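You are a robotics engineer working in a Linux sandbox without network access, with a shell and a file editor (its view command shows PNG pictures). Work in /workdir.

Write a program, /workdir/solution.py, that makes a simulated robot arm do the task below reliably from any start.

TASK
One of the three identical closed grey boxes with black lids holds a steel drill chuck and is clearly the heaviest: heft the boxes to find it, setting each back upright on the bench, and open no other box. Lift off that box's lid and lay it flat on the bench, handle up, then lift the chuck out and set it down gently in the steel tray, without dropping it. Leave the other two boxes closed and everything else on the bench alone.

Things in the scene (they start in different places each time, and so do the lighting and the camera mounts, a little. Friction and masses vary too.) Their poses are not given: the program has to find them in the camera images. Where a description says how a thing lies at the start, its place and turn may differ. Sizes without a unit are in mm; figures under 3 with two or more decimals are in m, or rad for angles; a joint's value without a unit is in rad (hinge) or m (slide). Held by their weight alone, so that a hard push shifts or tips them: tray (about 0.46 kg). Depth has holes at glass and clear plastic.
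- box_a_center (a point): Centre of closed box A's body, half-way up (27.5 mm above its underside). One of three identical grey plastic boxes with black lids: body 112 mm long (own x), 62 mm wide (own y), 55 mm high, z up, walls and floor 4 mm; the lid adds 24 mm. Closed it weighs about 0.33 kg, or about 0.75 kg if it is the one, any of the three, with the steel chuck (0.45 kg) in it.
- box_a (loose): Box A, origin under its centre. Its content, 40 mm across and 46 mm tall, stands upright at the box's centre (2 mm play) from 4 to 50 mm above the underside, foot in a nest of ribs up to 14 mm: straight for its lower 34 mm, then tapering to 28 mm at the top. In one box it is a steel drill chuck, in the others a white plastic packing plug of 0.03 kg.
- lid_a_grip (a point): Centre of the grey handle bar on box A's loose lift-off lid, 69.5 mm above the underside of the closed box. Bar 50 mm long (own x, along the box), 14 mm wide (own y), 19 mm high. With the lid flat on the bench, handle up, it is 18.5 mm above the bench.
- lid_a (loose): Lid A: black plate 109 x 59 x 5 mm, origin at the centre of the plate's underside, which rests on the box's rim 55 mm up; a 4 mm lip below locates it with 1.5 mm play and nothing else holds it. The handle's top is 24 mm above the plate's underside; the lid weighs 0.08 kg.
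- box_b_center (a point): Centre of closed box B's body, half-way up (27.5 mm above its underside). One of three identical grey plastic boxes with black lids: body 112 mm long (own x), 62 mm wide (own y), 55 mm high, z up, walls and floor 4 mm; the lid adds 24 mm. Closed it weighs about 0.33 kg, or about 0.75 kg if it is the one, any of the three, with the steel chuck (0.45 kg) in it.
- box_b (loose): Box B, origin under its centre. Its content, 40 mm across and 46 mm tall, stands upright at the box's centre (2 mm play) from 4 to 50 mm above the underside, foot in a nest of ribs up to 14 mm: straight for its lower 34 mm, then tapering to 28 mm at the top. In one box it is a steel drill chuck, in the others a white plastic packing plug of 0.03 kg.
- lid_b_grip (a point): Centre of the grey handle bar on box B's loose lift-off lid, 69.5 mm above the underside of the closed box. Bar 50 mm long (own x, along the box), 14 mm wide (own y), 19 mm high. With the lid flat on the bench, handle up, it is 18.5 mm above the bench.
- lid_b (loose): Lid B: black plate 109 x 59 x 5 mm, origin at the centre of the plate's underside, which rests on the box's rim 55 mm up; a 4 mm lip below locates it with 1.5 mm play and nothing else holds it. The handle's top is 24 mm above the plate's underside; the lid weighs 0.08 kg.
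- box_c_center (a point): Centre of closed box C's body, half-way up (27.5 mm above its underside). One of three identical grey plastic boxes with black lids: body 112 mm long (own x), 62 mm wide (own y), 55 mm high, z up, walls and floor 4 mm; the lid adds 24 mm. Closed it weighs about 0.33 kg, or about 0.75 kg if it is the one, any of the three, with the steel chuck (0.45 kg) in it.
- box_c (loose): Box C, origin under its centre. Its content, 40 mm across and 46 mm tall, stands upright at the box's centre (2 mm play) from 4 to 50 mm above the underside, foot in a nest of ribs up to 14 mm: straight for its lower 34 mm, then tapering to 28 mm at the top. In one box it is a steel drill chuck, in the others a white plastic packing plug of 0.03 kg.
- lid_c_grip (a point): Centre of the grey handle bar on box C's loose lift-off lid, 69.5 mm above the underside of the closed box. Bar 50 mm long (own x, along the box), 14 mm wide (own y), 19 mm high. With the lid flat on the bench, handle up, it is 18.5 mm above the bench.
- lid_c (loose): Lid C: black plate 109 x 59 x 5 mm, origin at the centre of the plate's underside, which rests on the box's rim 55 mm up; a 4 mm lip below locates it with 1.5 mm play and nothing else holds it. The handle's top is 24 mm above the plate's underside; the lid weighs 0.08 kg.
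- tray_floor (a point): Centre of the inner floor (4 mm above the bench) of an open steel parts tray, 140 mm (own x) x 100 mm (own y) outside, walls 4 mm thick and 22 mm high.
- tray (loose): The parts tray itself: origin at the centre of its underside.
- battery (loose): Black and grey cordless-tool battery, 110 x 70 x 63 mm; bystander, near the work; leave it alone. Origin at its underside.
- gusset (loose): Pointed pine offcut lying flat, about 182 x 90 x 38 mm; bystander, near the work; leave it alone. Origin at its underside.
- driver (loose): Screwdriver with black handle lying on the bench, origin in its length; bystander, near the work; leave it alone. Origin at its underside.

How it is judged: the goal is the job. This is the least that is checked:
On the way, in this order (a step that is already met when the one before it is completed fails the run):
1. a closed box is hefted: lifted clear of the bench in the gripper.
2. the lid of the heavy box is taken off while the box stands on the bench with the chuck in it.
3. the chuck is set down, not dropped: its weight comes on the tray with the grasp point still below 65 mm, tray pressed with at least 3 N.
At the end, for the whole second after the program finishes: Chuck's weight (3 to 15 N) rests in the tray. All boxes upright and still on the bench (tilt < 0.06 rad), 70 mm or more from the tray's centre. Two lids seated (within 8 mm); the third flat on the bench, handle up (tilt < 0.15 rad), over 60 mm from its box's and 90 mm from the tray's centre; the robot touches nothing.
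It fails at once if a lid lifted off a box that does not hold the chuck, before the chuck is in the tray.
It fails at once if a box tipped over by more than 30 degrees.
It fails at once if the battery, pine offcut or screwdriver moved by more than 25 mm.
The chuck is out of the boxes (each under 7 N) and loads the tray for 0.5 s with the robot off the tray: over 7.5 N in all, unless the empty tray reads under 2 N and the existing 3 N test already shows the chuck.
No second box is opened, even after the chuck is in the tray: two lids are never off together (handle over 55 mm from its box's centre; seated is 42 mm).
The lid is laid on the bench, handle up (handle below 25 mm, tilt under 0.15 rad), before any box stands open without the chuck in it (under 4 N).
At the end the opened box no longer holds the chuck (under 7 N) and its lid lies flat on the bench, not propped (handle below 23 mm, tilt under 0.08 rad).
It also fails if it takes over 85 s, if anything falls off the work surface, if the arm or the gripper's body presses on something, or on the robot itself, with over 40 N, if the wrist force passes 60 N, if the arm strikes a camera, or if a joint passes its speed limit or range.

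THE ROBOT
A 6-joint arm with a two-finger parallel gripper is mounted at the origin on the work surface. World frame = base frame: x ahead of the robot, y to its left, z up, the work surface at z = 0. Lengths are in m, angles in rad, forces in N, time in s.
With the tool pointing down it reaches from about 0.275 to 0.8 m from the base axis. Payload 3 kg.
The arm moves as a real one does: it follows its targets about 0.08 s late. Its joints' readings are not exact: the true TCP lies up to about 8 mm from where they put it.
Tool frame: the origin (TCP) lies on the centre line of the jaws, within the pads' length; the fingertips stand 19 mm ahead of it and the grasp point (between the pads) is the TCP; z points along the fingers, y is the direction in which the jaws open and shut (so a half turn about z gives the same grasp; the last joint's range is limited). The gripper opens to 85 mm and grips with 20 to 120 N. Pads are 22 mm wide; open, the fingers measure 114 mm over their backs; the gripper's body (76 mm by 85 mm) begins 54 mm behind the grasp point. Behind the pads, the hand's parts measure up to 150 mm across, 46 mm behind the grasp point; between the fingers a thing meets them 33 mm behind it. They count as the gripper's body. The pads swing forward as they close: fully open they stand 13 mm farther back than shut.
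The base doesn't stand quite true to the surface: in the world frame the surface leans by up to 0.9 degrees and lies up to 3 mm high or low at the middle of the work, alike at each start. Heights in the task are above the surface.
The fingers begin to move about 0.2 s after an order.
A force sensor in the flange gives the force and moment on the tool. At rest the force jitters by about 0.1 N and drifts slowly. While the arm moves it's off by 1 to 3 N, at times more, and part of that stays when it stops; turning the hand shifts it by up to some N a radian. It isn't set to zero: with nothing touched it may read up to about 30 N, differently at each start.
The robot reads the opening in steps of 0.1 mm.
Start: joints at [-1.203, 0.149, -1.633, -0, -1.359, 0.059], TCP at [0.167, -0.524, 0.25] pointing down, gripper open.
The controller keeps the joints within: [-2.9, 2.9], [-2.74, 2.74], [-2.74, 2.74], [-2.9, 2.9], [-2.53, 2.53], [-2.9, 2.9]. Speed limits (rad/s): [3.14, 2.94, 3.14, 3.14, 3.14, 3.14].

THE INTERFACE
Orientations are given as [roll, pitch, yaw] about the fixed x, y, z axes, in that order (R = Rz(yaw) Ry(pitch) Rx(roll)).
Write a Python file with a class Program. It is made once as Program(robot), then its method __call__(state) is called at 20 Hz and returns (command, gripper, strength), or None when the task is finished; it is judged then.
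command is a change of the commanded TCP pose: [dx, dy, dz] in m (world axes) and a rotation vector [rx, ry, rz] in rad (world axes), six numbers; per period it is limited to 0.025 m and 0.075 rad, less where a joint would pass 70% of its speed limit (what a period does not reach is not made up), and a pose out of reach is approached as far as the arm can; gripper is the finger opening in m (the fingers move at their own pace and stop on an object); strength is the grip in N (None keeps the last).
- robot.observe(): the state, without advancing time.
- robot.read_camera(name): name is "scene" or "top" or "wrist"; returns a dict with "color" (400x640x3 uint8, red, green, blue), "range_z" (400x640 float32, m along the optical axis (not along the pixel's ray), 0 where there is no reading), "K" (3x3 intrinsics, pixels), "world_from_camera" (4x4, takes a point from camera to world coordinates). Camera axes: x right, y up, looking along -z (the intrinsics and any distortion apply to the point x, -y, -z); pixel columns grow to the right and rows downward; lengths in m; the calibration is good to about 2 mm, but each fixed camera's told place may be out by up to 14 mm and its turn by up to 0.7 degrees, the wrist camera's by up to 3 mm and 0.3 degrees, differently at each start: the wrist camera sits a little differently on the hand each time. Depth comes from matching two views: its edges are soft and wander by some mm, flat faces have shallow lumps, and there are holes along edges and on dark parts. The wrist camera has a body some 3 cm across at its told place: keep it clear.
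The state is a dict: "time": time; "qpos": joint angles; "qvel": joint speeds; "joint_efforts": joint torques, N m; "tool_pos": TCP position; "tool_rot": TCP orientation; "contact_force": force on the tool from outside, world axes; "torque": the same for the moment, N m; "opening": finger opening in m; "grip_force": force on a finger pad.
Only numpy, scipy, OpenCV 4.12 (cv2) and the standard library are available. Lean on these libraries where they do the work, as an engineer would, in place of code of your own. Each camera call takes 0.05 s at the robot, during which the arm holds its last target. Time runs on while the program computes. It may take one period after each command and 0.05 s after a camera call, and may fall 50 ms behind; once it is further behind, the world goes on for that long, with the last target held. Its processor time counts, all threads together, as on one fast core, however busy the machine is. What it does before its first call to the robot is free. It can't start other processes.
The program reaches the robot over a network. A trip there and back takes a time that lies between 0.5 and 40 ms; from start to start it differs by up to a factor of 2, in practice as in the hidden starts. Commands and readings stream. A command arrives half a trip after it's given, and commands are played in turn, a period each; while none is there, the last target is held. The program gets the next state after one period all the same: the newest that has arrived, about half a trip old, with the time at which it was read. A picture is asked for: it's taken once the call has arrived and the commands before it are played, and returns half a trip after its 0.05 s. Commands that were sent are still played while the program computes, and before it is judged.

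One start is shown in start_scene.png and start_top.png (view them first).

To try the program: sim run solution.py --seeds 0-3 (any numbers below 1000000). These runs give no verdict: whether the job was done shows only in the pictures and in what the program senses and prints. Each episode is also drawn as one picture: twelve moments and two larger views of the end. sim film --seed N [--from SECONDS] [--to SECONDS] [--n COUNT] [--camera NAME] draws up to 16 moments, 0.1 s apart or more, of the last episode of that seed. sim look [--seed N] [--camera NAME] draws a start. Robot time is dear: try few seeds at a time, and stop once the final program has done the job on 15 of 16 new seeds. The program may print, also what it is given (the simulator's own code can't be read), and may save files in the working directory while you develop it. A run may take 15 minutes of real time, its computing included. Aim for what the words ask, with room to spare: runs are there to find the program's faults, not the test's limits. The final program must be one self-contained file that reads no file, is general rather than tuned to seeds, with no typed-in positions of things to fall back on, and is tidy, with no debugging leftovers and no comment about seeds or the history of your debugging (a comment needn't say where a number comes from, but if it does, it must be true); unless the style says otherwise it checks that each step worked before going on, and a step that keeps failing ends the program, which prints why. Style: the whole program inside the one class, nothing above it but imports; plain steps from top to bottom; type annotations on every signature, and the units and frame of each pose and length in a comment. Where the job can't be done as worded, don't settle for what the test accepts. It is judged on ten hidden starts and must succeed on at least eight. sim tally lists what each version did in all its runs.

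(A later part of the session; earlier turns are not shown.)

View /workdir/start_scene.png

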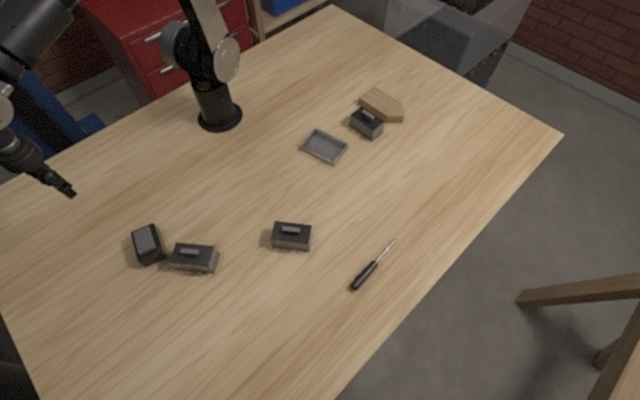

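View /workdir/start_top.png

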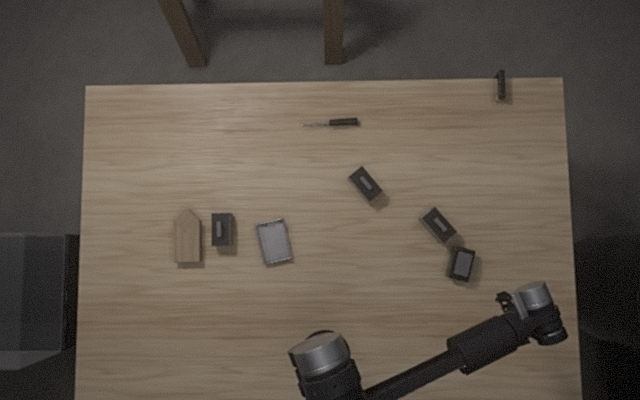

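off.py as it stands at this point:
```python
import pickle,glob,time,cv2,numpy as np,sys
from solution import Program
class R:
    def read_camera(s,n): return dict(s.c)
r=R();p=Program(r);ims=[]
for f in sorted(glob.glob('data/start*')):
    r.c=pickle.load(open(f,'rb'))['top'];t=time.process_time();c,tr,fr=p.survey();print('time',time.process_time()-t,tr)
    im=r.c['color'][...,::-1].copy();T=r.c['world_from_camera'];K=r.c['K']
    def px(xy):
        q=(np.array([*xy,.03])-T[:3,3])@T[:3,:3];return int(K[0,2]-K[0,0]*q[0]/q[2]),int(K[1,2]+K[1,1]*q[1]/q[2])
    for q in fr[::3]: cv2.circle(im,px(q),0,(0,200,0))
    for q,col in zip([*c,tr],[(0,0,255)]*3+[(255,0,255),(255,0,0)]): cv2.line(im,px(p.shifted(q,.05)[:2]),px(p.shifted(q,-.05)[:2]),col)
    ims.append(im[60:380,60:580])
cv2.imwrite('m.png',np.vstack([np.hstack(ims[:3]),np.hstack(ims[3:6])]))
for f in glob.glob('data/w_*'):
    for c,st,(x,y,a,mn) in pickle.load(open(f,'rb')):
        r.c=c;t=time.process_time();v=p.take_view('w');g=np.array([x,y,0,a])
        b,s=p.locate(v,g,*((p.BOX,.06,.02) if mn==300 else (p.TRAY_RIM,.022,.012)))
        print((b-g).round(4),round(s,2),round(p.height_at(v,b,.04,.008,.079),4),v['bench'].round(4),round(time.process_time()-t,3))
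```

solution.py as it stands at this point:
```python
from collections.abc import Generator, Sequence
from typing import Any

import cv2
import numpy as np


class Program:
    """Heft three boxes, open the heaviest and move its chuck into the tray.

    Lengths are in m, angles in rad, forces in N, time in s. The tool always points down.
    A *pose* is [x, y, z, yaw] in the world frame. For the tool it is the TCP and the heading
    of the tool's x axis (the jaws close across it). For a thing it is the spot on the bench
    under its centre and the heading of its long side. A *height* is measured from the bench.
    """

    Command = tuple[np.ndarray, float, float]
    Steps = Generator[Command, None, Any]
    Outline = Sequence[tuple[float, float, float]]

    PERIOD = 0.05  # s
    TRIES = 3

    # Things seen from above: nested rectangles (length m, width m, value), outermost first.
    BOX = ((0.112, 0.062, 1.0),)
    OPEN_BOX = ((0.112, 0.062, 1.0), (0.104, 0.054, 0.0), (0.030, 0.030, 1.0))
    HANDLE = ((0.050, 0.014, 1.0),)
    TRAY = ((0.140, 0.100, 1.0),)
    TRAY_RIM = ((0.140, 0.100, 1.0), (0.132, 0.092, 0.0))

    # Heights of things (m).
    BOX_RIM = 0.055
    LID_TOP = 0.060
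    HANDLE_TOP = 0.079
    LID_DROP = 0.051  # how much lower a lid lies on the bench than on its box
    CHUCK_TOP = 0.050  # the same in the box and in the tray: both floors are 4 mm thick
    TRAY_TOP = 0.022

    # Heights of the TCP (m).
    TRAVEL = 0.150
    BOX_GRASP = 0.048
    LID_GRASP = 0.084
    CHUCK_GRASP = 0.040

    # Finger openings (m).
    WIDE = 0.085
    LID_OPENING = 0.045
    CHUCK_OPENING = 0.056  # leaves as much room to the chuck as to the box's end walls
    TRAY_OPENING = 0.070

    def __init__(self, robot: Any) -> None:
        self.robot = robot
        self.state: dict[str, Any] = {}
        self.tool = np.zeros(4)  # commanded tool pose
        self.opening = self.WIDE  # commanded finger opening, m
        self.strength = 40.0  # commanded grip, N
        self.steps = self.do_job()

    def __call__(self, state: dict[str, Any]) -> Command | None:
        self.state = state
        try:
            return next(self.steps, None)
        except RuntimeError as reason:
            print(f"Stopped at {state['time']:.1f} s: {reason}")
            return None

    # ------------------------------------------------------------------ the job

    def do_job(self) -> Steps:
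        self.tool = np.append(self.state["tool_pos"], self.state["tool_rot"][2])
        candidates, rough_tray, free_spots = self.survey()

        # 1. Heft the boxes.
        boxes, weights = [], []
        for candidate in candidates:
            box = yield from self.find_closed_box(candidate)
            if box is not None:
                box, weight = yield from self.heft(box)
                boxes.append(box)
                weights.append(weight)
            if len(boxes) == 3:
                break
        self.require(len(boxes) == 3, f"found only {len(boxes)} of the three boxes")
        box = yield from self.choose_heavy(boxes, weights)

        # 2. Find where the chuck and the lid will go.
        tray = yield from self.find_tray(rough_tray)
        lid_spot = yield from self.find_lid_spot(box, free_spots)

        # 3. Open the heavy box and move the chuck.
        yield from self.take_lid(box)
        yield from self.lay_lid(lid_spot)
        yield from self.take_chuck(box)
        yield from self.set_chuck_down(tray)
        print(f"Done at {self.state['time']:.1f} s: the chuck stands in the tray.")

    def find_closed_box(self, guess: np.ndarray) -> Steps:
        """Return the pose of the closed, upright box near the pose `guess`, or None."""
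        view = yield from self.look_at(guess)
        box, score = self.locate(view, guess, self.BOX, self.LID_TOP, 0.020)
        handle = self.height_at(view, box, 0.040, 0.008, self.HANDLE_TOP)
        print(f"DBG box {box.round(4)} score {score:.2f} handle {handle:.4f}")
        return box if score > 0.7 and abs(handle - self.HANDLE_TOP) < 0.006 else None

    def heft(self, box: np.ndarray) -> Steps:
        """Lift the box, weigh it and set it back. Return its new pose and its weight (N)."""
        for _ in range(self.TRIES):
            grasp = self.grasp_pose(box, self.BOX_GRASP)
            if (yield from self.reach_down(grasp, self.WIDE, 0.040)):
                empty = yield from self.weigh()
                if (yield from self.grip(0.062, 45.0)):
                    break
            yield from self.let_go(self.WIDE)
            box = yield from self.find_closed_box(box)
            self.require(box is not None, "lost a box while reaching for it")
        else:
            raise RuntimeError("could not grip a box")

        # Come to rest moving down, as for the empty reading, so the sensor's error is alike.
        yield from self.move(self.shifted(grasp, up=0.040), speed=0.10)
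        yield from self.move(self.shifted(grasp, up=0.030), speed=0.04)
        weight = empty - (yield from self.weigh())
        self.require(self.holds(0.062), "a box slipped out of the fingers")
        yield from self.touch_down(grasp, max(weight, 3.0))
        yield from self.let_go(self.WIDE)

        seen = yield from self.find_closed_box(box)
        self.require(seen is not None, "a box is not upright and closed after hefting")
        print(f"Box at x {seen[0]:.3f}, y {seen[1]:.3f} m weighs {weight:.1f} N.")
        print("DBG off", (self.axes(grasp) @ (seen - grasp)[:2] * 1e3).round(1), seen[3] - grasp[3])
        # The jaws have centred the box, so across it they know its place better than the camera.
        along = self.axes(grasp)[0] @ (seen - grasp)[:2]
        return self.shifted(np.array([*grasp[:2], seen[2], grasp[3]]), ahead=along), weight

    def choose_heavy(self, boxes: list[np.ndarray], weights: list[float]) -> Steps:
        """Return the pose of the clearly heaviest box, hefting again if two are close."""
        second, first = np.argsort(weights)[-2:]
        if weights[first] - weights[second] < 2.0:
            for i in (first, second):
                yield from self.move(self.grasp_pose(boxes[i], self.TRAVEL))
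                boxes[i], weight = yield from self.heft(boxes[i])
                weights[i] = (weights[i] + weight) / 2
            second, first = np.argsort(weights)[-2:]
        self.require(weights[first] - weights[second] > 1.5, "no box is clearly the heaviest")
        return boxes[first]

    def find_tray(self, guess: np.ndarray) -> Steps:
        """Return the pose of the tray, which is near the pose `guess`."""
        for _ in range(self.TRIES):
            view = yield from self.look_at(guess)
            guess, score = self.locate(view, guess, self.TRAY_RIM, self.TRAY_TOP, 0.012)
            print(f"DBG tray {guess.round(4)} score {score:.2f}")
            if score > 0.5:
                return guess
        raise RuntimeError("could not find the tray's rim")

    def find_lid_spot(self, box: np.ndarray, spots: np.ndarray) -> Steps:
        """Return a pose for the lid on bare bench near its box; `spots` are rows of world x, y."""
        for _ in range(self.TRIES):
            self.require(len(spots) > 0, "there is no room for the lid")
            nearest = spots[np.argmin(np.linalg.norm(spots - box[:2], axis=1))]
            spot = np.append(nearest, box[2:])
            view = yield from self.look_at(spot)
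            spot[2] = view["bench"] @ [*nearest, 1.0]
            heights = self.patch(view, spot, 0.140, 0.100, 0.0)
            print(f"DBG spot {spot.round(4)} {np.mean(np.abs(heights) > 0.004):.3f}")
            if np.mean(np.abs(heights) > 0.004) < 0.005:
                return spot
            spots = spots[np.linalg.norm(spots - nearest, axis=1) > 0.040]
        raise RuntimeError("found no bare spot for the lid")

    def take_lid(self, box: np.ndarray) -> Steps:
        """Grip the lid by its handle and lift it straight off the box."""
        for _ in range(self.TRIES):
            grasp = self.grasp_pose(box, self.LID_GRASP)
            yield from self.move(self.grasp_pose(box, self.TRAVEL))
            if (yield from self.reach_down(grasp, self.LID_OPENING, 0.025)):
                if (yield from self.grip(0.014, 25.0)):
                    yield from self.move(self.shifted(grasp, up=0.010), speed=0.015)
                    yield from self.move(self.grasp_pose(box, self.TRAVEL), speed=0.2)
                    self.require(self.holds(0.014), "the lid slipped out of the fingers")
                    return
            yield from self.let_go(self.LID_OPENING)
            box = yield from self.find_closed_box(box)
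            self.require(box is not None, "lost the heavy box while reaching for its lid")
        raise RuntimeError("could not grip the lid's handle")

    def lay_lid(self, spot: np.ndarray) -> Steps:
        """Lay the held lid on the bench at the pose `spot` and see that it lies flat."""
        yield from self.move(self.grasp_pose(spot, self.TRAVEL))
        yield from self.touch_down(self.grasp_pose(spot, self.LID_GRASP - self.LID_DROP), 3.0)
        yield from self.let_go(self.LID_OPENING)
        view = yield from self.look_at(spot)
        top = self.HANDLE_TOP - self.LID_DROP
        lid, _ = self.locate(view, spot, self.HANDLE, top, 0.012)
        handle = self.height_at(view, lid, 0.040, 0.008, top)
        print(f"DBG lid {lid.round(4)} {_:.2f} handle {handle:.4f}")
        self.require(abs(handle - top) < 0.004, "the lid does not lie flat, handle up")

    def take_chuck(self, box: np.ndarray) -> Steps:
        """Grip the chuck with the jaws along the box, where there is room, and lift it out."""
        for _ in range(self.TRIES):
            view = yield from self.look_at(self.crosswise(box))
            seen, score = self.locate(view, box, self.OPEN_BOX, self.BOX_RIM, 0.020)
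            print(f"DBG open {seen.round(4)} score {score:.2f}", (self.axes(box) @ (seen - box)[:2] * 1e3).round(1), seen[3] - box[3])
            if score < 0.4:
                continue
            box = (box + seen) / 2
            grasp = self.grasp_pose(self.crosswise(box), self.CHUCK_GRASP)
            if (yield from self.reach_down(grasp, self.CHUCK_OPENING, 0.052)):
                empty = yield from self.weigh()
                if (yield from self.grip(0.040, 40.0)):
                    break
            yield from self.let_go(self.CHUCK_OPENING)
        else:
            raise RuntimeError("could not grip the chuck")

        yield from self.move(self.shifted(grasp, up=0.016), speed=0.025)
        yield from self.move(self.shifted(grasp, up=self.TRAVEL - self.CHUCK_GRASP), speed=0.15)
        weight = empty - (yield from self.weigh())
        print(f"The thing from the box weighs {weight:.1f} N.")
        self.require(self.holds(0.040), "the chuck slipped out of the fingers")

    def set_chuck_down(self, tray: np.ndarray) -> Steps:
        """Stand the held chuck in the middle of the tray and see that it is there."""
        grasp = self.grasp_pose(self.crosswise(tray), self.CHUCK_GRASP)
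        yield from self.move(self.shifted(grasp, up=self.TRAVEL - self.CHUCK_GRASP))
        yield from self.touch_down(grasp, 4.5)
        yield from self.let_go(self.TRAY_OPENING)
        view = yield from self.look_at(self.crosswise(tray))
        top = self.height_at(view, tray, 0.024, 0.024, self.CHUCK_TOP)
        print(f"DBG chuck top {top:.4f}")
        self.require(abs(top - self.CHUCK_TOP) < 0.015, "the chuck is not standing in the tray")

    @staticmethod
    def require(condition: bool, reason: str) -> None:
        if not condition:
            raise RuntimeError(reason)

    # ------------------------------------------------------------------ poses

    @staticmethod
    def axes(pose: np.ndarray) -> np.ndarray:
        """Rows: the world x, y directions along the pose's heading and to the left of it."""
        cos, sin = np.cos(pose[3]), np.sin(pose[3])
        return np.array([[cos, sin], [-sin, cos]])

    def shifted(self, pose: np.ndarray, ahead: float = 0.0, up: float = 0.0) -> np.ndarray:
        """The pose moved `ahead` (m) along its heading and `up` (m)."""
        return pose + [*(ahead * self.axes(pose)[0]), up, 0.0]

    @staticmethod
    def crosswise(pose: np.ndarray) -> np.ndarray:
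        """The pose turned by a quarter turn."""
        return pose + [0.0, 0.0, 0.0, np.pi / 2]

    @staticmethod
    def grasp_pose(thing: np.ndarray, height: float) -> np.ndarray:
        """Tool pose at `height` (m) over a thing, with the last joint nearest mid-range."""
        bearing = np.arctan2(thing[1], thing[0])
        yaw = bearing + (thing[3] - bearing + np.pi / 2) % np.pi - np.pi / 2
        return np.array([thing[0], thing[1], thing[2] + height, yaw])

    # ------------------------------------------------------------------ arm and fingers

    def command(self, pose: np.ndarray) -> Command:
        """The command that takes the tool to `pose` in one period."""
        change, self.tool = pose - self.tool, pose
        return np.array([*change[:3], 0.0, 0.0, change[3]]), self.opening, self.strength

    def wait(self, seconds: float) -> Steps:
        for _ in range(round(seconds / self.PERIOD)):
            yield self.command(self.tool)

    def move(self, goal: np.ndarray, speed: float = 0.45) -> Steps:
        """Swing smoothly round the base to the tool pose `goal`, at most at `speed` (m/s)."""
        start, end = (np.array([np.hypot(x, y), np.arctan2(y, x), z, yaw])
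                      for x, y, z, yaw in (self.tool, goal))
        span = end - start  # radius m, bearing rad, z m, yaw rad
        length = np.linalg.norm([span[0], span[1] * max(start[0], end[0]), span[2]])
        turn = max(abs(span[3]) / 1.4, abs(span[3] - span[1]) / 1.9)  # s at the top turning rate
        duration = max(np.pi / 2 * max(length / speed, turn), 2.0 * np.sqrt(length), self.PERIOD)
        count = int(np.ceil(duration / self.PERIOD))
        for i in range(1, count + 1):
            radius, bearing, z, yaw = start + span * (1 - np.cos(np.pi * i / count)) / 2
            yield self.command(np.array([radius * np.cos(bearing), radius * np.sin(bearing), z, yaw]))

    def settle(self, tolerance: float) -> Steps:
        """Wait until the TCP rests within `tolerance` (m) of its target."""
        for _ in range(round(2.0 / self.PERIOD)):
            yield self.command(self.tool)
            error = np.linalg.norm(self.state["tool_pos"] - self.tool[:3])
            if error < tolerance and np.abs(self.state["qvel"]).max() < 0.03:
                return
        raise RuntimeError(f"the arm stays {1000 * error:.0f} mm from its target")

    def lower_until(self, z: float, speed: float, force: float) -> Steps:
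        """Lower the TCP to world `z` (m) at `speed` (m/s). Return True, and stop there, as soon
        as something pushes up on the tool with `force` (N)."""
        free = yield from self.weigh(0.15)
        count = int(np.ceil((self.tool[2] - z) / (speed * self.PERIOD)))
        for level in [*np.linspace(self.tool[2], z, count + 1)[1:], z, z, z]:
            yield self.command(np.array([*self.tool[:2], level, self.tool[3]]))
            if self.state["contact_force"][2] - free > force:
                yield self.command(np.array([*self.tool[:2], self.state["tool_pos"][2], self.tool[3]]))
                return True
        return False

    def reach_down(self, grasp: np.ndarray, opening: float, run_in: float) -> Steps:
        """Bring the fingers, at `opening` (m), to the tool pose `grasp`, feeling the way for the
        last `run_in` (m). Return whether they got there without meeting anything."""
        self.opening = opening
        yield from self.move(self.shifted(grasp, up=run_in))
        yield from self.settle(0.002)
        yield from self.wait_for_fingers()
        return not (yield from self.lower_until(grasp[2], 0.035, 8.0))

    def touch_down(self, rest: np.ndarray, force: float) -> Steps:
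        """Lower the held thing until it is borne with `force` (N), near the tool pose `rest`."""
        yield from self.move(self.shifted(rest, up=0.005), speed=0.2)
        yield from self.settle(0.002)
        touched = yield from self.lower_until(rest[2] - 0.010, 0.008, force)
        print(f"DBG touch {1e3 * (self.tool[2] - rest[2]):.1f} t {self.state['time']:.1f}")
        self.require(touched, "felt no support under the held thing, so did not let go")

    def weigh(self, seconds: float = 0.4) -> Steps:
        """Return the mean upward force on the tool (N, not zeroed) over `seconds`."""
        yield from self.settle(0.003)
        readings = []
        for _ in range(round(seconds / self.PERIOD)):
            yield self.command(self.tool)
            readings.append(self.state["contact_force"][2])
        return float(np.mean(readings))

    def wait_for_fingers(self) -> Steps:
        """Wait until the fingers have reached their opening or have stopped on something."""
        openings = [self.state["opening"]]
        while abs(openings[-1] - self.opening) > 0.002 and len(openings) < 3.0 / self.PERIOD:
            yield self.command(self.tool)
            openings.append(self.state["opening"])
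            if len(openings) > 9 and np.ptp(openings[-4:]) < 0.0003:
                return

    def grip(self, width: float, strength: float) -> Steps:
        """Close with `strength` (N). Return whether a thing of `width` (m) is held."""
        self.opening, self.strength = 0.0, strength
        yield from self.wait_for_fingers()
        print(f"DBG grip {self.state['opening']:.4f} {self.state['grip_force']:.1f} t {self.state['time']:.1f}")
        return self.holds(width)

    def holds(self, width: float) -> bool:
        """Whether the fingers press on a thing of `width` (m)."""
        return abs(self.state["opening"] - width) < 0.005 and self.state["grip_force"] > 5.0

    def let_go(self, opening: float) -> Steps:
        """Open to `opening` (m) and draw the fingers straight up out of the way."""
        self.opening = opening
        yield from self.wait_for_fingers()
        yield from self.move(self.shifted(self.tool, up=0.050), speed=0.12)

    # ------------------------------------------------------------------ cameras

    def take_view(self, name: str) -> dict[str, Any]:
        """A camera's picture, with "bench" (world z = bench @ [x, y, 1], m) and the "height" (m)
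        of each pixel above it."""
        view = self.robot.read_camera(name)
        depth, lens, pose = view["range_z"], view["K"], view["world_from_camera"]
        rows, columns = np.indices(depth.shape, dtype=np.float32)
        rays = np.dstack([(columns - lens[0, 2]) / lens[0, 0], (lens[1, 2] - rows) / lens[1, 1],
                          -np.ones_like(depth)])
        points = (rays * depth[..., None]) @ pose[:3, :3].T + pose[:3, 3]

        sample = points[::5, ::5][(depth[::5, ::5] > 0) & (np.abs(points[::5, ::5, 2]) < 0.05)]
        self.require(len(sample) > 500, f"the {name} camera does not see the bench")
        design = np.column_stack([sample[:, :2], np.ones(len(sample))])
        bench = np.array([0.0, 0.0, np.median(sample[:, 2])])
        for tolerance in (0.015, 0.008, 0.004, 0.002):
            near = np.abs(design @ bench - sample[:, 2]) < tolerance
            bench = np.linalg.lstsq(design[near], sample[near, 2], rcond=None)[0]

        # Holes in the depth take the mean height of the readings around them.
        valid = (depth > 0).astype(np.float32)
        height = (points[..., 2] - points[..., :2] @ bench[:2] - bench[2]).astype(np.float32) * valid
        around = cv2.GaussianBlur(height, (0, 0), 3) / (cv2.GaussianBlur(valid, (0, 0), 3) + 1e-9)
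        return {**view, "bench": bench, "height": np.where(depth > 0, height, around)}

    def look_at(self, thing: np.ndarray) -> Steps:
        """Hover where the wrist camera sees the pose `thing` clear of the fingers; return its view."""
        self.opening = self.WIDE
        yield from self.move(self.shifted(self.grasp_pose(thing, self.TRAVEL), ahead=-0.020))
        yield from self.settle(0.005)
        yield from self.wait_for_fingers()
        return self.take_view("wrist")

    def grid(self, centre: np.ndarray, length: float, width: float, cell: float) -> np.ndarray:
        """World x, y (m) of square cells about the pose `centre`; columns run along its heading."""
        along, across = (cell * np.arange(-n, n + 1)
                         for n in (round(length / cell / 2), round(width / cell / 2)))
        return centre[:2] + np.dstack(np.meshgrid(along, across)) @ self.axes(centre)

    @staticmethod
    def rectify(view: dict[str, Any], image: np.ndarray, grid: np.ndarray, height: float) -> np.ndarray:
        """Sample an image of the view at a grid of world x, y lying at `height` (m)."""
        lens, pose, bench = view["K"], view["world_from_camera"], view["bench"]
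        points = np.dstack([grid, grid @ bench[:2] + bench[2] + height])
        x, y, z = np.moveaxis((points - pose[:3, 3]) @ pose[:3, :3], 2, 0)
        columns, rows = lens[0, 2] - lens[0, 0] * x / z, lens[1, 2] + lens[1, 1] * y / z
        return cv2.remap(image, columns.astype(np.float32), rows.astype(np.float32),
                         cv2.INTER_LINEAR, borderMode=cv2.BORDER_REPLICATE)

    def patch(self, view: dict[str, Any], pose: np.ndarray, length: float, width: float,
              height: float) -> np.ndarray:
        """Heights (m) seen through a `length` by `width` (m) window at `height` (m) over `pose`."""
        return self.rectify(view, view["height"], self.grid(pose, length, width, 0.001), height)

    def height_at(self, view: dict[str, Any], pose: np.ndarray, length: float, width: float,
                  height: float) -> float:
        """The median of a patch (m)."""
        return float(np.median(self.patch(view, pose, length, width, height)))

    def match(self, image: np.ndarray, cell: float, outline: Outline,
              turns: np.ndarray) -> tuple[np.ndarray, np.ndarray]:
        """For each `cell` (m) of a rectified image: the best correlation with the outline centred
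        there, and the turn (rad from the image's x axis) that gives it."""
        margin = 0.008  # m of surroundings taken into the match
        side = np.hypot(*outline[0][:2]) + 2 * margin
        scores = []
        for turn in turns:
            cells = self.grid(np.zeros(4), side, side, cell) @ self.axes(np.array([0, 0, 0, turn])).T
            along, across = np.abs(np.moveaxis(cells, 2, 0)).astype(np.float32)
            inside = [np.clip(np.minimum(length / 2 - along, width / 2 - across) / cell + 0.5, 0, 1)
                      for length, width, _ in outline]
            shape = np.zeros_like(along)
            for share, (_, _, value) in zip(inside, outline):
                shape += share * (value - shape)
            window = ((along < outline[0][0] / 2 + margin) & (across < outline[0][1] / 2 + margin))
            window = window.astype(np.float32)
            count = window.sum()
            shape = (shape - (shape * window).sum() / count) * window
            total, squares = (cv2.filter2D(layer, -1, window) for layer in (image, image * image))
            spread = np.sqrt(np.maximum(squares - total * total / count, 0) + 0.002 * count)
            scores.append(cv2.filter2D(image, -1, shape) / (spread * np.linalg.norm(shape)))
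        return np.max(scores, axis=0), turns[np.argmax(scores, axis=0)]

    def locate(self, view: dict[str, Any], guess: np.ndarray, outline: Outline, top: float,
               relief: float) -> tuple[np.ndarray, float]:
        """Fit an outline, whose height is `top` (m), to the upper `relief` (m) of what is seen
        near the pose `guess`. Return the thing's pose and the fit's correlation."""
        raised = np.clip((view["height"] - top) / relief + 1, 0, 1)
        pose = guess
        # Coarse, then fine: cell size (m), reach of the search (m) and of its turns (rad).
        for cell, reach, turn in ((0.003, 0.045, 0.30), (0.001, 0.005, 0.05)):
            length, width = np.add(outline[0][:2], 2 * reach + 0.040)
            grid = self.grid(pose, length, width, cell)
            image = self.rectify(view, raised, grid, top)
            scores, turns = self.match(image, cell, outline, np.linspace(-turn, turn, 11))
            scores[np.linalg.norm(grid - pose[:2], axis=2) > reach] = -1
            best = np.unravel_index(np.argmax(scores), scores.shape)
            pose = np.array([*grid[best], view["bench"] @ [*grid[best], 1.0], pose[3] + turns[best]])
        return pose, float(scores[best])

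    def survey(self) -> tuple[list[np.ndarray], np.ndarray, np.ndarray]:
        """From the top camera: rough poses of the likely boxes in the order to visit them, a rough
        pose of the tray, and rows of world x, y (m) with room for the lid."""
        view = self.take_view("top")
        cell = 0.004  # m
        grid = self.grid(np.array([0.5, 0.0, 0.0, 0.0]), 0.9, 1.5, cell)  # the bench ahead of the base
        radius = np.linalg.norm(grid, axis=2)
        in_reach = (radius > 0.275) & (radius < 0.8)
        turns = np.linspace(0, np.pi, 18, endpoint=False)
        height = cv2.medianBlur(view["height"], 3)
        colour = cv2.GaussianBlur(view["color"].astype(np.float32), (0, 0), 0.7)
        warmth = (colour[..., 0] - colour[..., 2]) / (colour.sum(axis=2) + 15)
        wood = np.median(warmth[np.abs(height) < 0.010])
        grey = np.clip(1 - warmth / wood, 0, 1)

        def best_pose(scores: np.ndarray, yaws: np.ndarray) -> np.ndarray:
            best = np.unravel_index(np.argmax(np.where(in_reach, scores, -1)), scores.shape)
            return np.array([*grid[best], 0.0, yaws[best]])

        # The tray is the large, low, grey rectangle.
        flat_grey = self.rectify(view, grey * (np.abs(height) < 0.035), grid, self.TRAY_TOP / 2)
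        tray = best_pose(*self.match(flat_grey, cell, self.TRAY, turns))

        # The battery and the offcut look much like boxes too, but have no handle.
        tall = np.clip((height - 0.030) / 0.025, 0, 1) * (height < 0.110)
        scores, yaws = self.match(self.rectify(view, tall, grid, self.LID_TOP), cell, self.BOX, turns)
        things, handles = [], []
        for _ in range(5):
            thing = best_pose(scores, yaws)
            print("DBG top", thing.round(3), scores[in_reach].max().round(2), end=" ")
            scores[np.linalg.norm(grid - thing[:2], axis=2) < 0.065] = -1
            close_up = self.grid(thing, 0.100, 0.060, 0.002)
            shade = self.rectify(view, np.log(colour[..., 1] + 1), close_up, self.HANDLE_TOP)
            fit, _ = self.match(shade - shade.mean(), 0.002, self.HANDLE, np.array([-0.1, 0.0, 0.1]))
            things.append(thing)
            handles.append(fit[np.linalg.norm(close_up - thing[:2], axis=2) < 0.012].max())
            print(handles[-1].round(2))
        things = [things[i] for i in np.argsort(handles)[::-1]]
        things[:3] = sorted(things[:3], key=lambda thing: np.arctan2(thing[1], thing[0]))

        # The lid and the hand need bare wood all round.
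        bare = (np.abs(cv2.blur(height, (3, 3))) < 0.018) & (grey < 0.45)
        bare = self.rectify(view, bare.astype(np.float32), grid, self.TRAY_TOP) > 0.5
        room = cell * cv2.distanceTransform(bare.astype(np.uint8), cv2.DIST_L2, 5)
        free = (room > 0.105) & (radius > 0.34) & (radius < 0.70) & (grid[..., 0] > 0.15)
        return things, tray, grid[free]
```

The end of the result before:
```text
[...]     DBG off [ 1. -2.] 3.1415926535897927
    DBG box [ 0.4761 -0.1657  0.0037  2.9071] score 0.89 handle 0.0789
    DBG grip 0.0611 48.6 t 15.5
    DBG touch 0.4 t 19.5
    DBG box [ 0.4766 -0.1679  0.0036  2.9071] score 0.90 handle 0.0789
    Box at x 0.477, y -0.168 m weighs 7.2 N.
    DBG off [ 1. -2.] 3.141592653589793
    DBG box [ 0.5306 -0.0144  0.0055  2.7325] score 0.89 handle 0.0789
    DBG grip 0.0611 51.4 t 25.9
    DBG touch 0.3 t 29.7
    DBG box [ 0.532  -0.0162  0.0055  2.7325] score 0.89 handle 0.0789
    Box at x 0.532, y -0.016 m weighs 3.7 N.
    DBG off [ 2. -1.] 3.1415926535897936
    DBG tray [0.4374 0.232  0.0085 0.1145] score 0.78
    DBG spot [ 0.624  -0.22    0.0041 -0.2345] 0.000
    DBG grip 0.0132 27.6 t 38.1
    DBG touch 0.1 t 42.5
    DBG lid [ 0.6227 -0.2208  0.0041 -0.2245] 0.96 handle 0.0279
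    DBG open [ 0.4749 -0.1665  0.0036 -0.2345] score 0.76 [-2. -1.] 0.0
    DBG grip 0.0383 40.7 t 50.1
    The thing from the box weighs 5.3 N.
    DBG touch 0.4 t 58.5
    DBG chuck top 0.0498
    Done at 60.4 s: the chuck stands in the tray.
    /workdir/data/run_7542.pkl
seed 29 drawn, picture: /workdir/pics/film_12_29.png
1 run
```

```bash
cd /workdir; cat > pk.py <<'E'
import pickle,sys,numpy as np
for f in sys.argv[1:]:
    L,V=pickle.load(open(f,'rb'));F=L[:,8:11]-L[0,8:11];n=np.linalg.norm(F,axis=1);print(f)
    idx=np.where(n>10)[0]
    for g in np.split(idx,np.where(np.diff(idx)>4)[0]+1):
        i=g[np.argmax(n[g])];print(f"  t {L[g[0],0]:.2f}-{L[g[-1],0]:.2f} peak",F[i].round(0),'op',round(L[i,11]*1e3,1),'z',round(L[i,3]*1e3))
E
python3 pk.py data/run_14529.pkl data/run_79876.pkl data/run_7542.pkl; python3 -c "
import cv2,numpy as np
cv2.imwrite('m.png',np.vstack([cv2.imread('pics/film_%s.png'%n)[675:] for n in('10_15','11_20','12_29')]))"
```

View /workdir/m.png

```text
data/run_14529.pkl
  t 5.79-6.19 peak [ 0.  1. 30.] op 61.1 z 50
  t 10.24-10.49 peak [-4.  3. 18.] op 61.0 z 51
  t 16.81-17.11 peak [-4.  6. 37.] op 61.3 z 51
  t 20.66-20.91 peak [-1.  4. 24.] op 61.0 z 51
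  t 27.52-27.87 peak [ 1. -0. 26.] op 61.0 z 54
  t 31.97-32.22 peak [-5.  2. 17.] op 61.0 z 54
  t 45.81-46.01 peak [-3.  5. 14.] op 13.2 z 37
  t 53.28-53.78 peak [-4. -0. 26.] op 38.4 z 43
  t 59.93-60.13 peak [-4. -4. 13.] op 38.3 z 50
data/run_79876.pkl
  t 6.33-6.88 peak [-1. -3. 24.] op 61.1 z 51
  t 8.68-8.68 peak [-3. -5. -8.] op 61.1 z 54
  t 10.78-11.03 peak [-6. -4. 13.] op 61.1 z 51
  t 17.06-17.36 peak [-1.  1. 23.] op 61.1 z 53
  t 21.46-21.71 peak [-7. -4. 17.] op 61.1 z 53
  t 27.76-28.11 peak [ 0. -5. 24.] op 61.1 z 55
  t 32.16-32.41 peak [-7. -4. 17.] op 61.1 z 55
  t 45.17-45.42 peak [-5. -3. 12.] op 13.3 z 34
  t 53.23-53.78 peak [ 2. -1. 17.] op 38.4 z 43
  t 58.88-59.08 peak [-0.  1. 13.] op 38.3 z 41
data/run_7542.pkl
  t 5.65-5.95 peak [-2. -0. 28.] op 61.1 z 50
  t 9.20-9.40 peak [-6.  5. 21.] op 61.0 z 50
  t 15.34-15.69 peak [-6.  3. 36.] op 61.1 z 52
  t 17.64-17.64 peak [-4.  1. -9.] op 61.0 z 58
  t 19.49-19.74 peak [-8.  3. 20.] op 61.0 z 52
  t 25.79-26.09 peak [-1.  0. 30.] op 61.1 z 54
  t 29.64-29.89 peak [-8.  3. 28.] op 61.0 z 54
  t 37.99-37.99 peak [-6.  1. 16.] op 13.2 z 88
  t 42.54-42.74 peak [-6.  1. 11.] op 13.2 z 37
  t 49.92-50.42 peak [ 2. -2. 19.] op 38.3 z 44
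  t 57.48-57.58 peak [-7. -5. -5.] op 38.1 z 56
  t 58.52-58.73 peak [-8. -7.  9.] op 38.1 z 49
```

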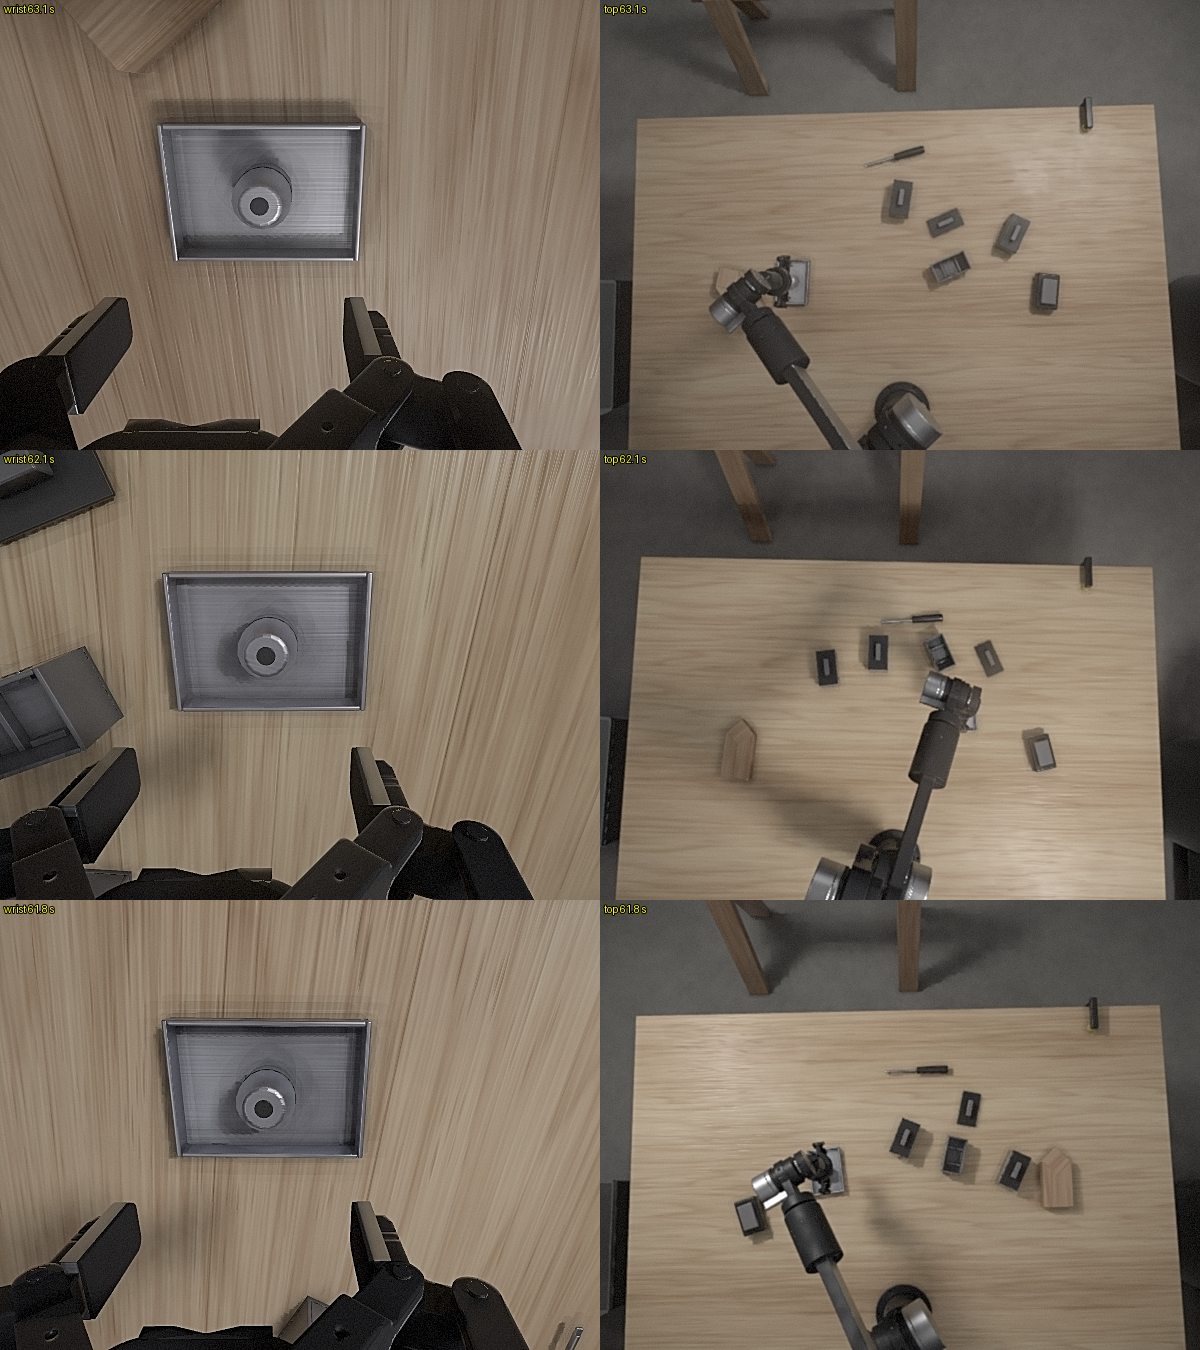

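```bash
cd /workdir; cp solution.py v1.py; python3 - <<'E'
import re
s=open('solution.py').read()
def rep(a,b,n=1):
    global s
    assert s.count(a)==n,(a,s.count(a))
    s=s.replace(a,b)
s=s[:s.index("    def match(")]+'''    def match(self, view: View, image: np.ndarray, outline: Outline, height: float,
              centre: np.ndarray, reach: float, cell: float, turns: np.ndarray) -> np.ndarray:
        """Correlate an outline lying at `height` (m) with an image of the view, in steps of `cell`
        (m) within `reach` (m) of the pose `centre`, at each of the `turns` (rad) from its heading.
        Return rows of a pose and its correlation."""
        size = np.add(outline[0][:2], 0.016)  # m, with a border of surroundings
        offsets = np.abs(self.grid(np.zeros(4), *size, cell))
        template = np.zeros(offsets.shape[:2], np.float32)
        for length, width, value in outline:
            inside = ([length / 2, width / 2] - offsets).min(axis=2)
            template += np.clip(inside / cell + 0.5, 0, 1) * (value - template)
        rows, columns = np.array(template.shape) // 2

        fits = []
        for turn in turns:
            grid = self.grid(centre + [0.0, 0.0, 0.0, turn], *(size + 2 * reach), cell)
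            scores = cv2.matchTemplate(self.rectify(view, image, grid, height), template,
                                       cv2.TM_CCOEFF_NORMED)
            good = scores >= min(scores.max(), 0.2)
            spots = grid[rows:-rows, columns:-columns][good]
            fits.append(np.column_stack([spots, self.bench_z(view, spots),
                                         np.full(len(spots), centre[3] + turn), scores[good]]))
        return np.vstack(fits)

    @staticmethod
    def best(fits: np.ndarray) -> tuple[np.ndarray, float]:
        """The pose and the correlation of the best row from `match`."""
        fit = fits[np.argmax(fits[:, 4])]
        return fit[:4], float(fit[4])

    def locate(self, view: View, guess: np.ndarray, outline: Outline, top: float,
               relief: float) -> tuple[np.ndarray, float]:
        """Fit an outline, whose height is `top` (m), to the upper `relief` (m) of what is seen
        near the pose `guess`. Return the thing's pose and the fit's correlation."""
        raised = np.clip((view["height"] - top) / relief + 1, 0, 1)
        rough, _ = self.best(self.match(view, raised, outline, top, guess, reach=0.045, cell=0.003,
                                        turns=np.linspace(-0.30, 0.30, 11)))
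        return self.best(self.match(view, raised, outline, top, rough, reach=0.005, cell=0.001,
                                    turns=np.linspace(-0.05, 0.05, 11)))

    def survey(self) -> tuple[list[np.ndarray], np.ndarray, np.ndarray]:
        """From the top camera: rough poses of the likely boxes in the order to visit them, a rough
        pose of the tray, and rows of world x, y (m) with room for the lid."""
        view = self.take_view("top")
        middle = np.array([0.4, 0.0, 0.0, 0.0])  # pose in the middle of the reach ahead of the base
        cell = 0.004  # m
        height = cv2.medianBlur(view["height"], 3)
        colour = cv2.GaussianBlur(view["color"].astype(np.float32), (0, 0), 0.7)
        warmth = (colour[..., 0] - colour[..., 2]) / (colour.sum(axis=2) + 15)
        grey = np.clip(1 - warmth / np.median(warmth[np.abs(height) < 0.010]), 0, 1)  # wood is 0

        def search(image: np.ndarray, outline: Program.Outline, top: float) -> np.ndarray:
            """The rows from `match` that the arm can reach, for an outline at height `top` (m)."""
            fits = self.match(view, image, outline, top, middle, reach=0.65, cell=cell,
                              turns=np.linspace(0, np.pi, 18, endpoint=False))
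            distance = np.hypot(fits[:, 0], fits[:, 1])
            return fits[(distance > 0.275) & (distance < 0.8) & (fits[:, 0] > 0)]

        # The tray is the large, low, grey rectangle.
        fits = search(grey * (np.abs(height) < 0.035), self.TRAY, self.TRAY_TOP / 2)
        self.require(len(fits) > 0, "the top camera shows no tray")
        tray, _ = self.best(fits)
        print("DBG tray", tray.round(3), _)

        # The battery and the offcut look much like boxes too, but have no handle.
        tall = np.clip((height - 0.030) / 0.025, 0, 1) * (height < 0.110)
        fits = search(tall, self.BOX, self.LID_TOP)
        things, handles = [], []
        while len(things) < 5 and len(fits) > 0:
            thing, _ = self.best(fits)
            fits = fits[np.linalg.norm(fits[:, :2] - thing[:2], axis=1) > 0.065]
            handle = self.match(view, colour[..., 1].copy(), self.HANDLE, self.HANDLE_TOP, thing,
                                reach=0.010, cell=0.002, turns=np.array([-0.1, 0.0, 0.1]))
            things.append(thing)
            handles.append(self.best(handle)[1])
            print("DBG top", thing.round(3), round(_, 2), round(handles[-1], 2))
        things = [things[i] for i in np.argsort(handles)[::-1]]
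        things[:3] = sorted(things[:3], key=lambda pose: np.arctan2(pose[1], pose[0]))

        # The lid and the hand need bare wood all round.
        grid = self.grid(middle, 1.0, 1.5, cell)
        bare = (np.abs(cv2.blur(height, (3, 3))) < 0.018) & (grey < 0.45)
        bare = self.rectify(view, bare.astype(np.uint8), grid, self.TRAY_TOP)
        room = cell * cv2.distanceTransform(bare, cv2.DIST_L2, 5)
        radius = np.linalg.norm(grid, axis=2)
        free = (room > 0.105) & (radius > 0.34) & (radius < 0.70) & (grid[..., 0] > 0.15)
        return things, tray, grid[free]
'''
rep("    Outline = Seq","    View = dict[str, Any]\n    Outline = Seq")
s=s.replace("view: dict[str, Any]","view: View").replace("def take_view(self, name: str) -> dict[str, Any]","def take_view(self, name: str) -> View")
rep('''    @staticmethod
    def rectify(view: View,''','''    @staticmethod
    def bench_z(view: View, spots: np.ndarray) -> np.ndarray:
        """World z (m) of the bench at world x, y (m)."""
        return spots @ view["bench"][:2] + view["bench"][2]

    def rectify(self, view: View,''')
rep('''lens, pose, bench = view["K"], view["world_from_camera"], view["bench"]
        points = np.dstack([grid, grid @ bench[:2] + bench[2] + height])''','''lens, pose = view["K"], view["world_from_camera"]
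        points = np.dstack([grid, self.bench_z(view, grid) + height])''')
rep('''view["bench"] @ [*nearest, 1.0]''','self.bench_z(view, nearest)')
rep('''        view = yield from self.look_at(guess)
        box, score = self.locate(view, guess, self.BOX, self.LID_TOP, 0.020)
        handle = self.height_at(view, box, 0.040, 0.008, self.HANDLE_TOP)
        print(f"DBG box {box.round(4)} score {score:.2f} handle {handle:.4f}")
        return box if score > 0.7 and abs(handle - self.HANDLE_TOP) < 0.006 else None
''','''        for _ in range(2):
            view = yield from self.look_at(guess)
            guess, score = self.locate(view, guess, self.BOX, self.LID_TOP, 0.020)
            handle = self.height_at(view, guess, 0.040, 0.008, self.HANDLE_TOP)
            print(f"DBG box {guess.round(4)} score {score:.2f} handle {handle:.4f}")
            if score > 0.7 and abs(handle - self.HANDLE_TOP) < 0.006:
                return guess
        return None
''')
# one light grip throughout
rep("self.grip(0.062, 45.0)","self.grip(self.BOX_WIDTH)")
rep("self.grip(0.014, 25.0)","self.grip(self.HANDLE_WIDTH)")
rep("self.grip(0.040, 40.0)","self.grip(self.CHUCK_WIDTH)")
rep("holds(0.062)","holds(self.BOX_WIDTH)");rep("holds(0.014)","holds(self.HANDLE_WIDTH)");rep("holds(0.040)","holds(self.CHUCK_WIDTH)")
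rep("    # Heights of things (m).","""    # Widths between the pads (m).
    BOX_WIDTH = 0.062
    HANDLE_WIDTH = 0.014
    CHUCK_WIDTH = 0.040

    # Heights of things (m).""")
rep("    TRIES = 3\n","    TRIES = 3\n    GRIP = 26.0  # N; light, since the pads swing forward and press a thing down as they squeeze\n")
rep("        self.strength = 40.0  # commanded grip, N\n","")
rep("self.opening, self.strength\n","self.opening, self.GRIP\n")
rep('''width: float, strength: float) -> Steps:
        """Close with `strength` (N). Return whether a thing of `width` (m) is held."""
        self.opening, self.strength = 0.0, strength''','''width: float) -> Steps:
        """Close the fingers. Return whether a thing of `width` (m) is held."""
        self.opening = 0.0''')
rep("touch_down(grasp, max(weight, 3.0))","touch_down(grasp)");rep("self.LID_DROP), 3.0)","self.LID_DROP))");rep("touch_down(grasp, 4.5)","touch_down(grasp)")
rep('''rest: np.ndarray, force: float) -> Steps:
        """Lower the held thing until it is borne with `force` (N), near the tool pose `rest`."""''','''rest: np.ndarray) -> Steps:
        """Lower the held thing slowly until it meets its support, near the tool pose `rest`."""''')
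rep("rest[2] - 0.010, 0.008, force)","rest[2] - 0.010, speed=0.008, force=5.0)")
rep("grasp[2], 0.035, 8.0","grasp[2], speed=0.035, force=8.0")
rep("round(2.0 / self.PERIOD)","round(3.0 / self.PERIOD)")
rep('''"the chuck slipped out of the fingers")
''','''"the chuck slipped out of the fingers")
        self.require(weight > 1.5, "the thing from the box is too light to be the chuck")
''')
open('solution.py','w').write(s)
E
cat > off.py <<'E'
import pickle,glob,time,cv2,numpy as np,sys
from solution import Program
import v1
class R:
    def read_camera(s,n): return dict(s.c)
r=R();p=Program(r);o=v1.Program(r)
tops=[pickle.load(open(f,'rb'))['top'] for f in sorted(glob.glob('data/start*'))]+[pickle.load(open(f,'rb'))[1][0] for f in sorted(glob.glob('data/run*'))]
for r.c in tops:
    t=time.process_time();c,tr,fr=p.survey();print('time',time.process_time()-t,len(fr))
for f in glob.glob('data/w_*'):
    for c,st,(x,y,a,mn) in pickle.load(open(f,'rb')):
        r.c=c;t=time.process_time();v=p.take_view('w');g=np.array([x,y,0,a]);a=((p.BOX,.06,.02) if mn==300 else (p.TRAY_RIM,.022,.012))
        b,s=p.locate(v,g,*a);t=time.process_time()-t
        print((b-o.locate(v,g,*a)[0]).round(4),round(s,2),round(p.height_at(v,b,.04,.008,.079),4),round(t,3))
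E
python3 off.py
```

```text
DBG tray [ 0.15  -0.704  0.007  1.92 ] 1.0
DBG top [ 0.312 -0.632  0.006  0.   ] 1.0 0.29
DBG top [ 0.312 -0.432  0.007  0.   ] 1.0 0.09
DBG top [ 0.164 -0.42   0.008  0.   ] 1.0 0.24
DBG top [ 0.232 -0.42   0.007  0.   ] 1.0 0.25
DBG top [ 0.428 -0.42   0.006  0.   ] 1.0 0.39
time 0.369034992 8447
DBG tray [ 0.131 -0.661 -0.021  0.175] 1.0
DBG top [ 0.212 -0.5   -0.02   0.   ] 1.0 0.01
DBG top [ 0.232 -0.264 -0.016  0.   ] 1.0 0.23
DBG top [ 0.284 -0.224 -0.016  0.   ] 1.0 0.12
DBG top [ 0.484 -0.192 -0.017  0.   ] 1.0 0.3
DBG top [ 0.336 -0.156 -0.016  0.   ] 1.0 0.22
time 0.3032777339999999 5738
DBG tray [ 0.12  -0.44  -0.005  0.   ] 1.0
DBG top [ 0.236 -0.48  -0.006  0.   ] 1.0 0.27
DBG top [ 0.192 -0.408 -0.005  0.   ] 1.0 0.05
DBG top [ 0.368 -0.356 -0.005  0.   ] 1.0 0.28
DBG top [ 0.456 -0.348 -0.005  0.   ] 1.0 0.35
DBG top [ 0.464 -0.28  -0.005  0.   ] 1.0 0.23
time 0.3028216020000001 6027
DBG tray [0.2   0.204 0.013 0.   ] 1.0
DBG top [ 0.336 -0.632  0.001  0.   ] 1.0 0.06
DBG top [ 0.244 -0.488  0.003  0.   ] 1.0 0.03
DBG top [ 0.164 -0.368  0.005  0.   ] 1.0 0.14
DBG top [ 0.104 -0.324  0.006  0.   ] 1.0 -0.04
DBG top [ 0.268 -0.296  0.006  0.   ] 1.0 0.13
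time 0.31570342699999987 5768
DBG tray [ 0.129 -0.695 -0.016  0.349] 1.0
DBG top [ 0.188 -0.348 -0.009  0.   ] 1.0 0.25
DBG top [ 0.168 -0.284 -0.008  0.   ] 1.0 0.21
DBG top [ 0.248 -0.284 -0.008  0.   ] 1.0 0.26
DBG top [ 0.336 -0.26  -0.008  0.   ] 1.0 0.12
DBG top [ 0.208 -0.216 -0.007  0.   ] 1.0 0.07
time 0.3057414119999997 7248
DBG tray [ 0.018 -0.436  0.004  1.396] 1.0
DBG top [ 0.316 -0.564  0.003  0.   ] 1.0 0.21
DBG top [ 0.224 -0.516  0.003  0.   ] 1.0 0.29
DBG top [ 0.276 -0.46   0.003  0.   ] 1.0 0.06
DBG top [ 0.196 -0.404  0.003  0.   ] 1.0 0.28
DBG top [ 0.288 -0.34   0.004  0.   ] 1.0 0.05
time 0.31438887400000004 6087
DBG tray [0.276 0.084 0.006 0.175] 1.0
DBG top [ 0.208 -0.42  -0.001  0.   ] 1.0 0.31
DBG top [ 0.256 -0.356 -0.001  0.   ] 1.0 0.1
DBG top [ 0.388 -0.352 -0.002  0.   ] 1.0 0.15
DBG top [ 0.284 -0.204  0.001  0.   ] 1.0 0.16
DBG top [ 0.572 -0.204 -0.001  0.   ] 1.0 0.24
time 0.32220213399999986 6805
DBG tray [ 0.059 -0.421 -0.008  1.222] 1.0
DBG top [ 0.272 -0.38  -0.01   0.   ] 1.0 0.24
DBG top [ 0.424 -0.244 -0.01   0.   ] 1.0 0.35
DBG top [ 0.348 -0.14  -0.008  0.   ] 1.0 0.12
DBG top [ 0.368 -0.056 -0.008  0.   ] 1.0 0.2
DBG top [ 0.328  0.044 -0.006  0.   ] 1.0 0.21
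time 0.3375406110000001 4569
DBG tray [0.248 0.266 0.019 0.175] 1.0
DBG top [ 0.444 -0.428  0.016  0.   ] 1.0 0.18
DBG top [ 0.308 -0.368  0.017  0.   ] 1.0 0.12
DBG top [ 0.368 -0.336  0.017  0.   ] 1.0 0.17
DBG top [ 0.276 -0.296  0.017  0.   ] 1.0 0.22
DBG top [ 0.172 -0.256  0.018  0.   ] 1.0 0.04
time 0.3202883719999998 6615
DBG tray [ 0.15  -0.704  0.007  1.92 ] 1.0
DBG top [ 0.312 -0.632  0.006  0.   ] 1.0 0.29
DBG top [ 0.312 -0.432  0.007  0.   ] 1.0 0.09
DBG top [ 0.164 -0.42   0.008  0.   ] 1.0 0.24
DBG top [ 0.232 -0.42   0.007  0.   ] 1.0 0.25
DBG top [ 0.428 -0.42   0.006  0.   ] 1.0 0.39
time 0.323168264 8447
[-0.006   0.0015  0.     -0.01  ] 0.63 0.063 0.036
[-0.0009  0.0005  0.      0.03  ] 0.9 0.079 0.036
[0.0001 0.0001 0.     0.01  ] 0.91 0.079 0.036
[0.0007 0.0001 0.     0.01  ] 0.91 0.079 0.034
[-0.0003  0.0006  0.      0.    ] 0.82 0.0038 0.048
[-0.0007  0.0001  0.     -0.01  ] 0.65 0.0634 0.036
[-0.      0.0008  0.      0.    ] 0.88 0.0041 0.044
[-0. -0. -0.  0.] 0.95 0.0795 0.035
[-0.0007 -0.0007 -0.     -0.01  ] 0.92 0.0795 0.033
[-0.0003 -0.0001 -0.      0.02  ] 0.93 0.0796 0.036
```

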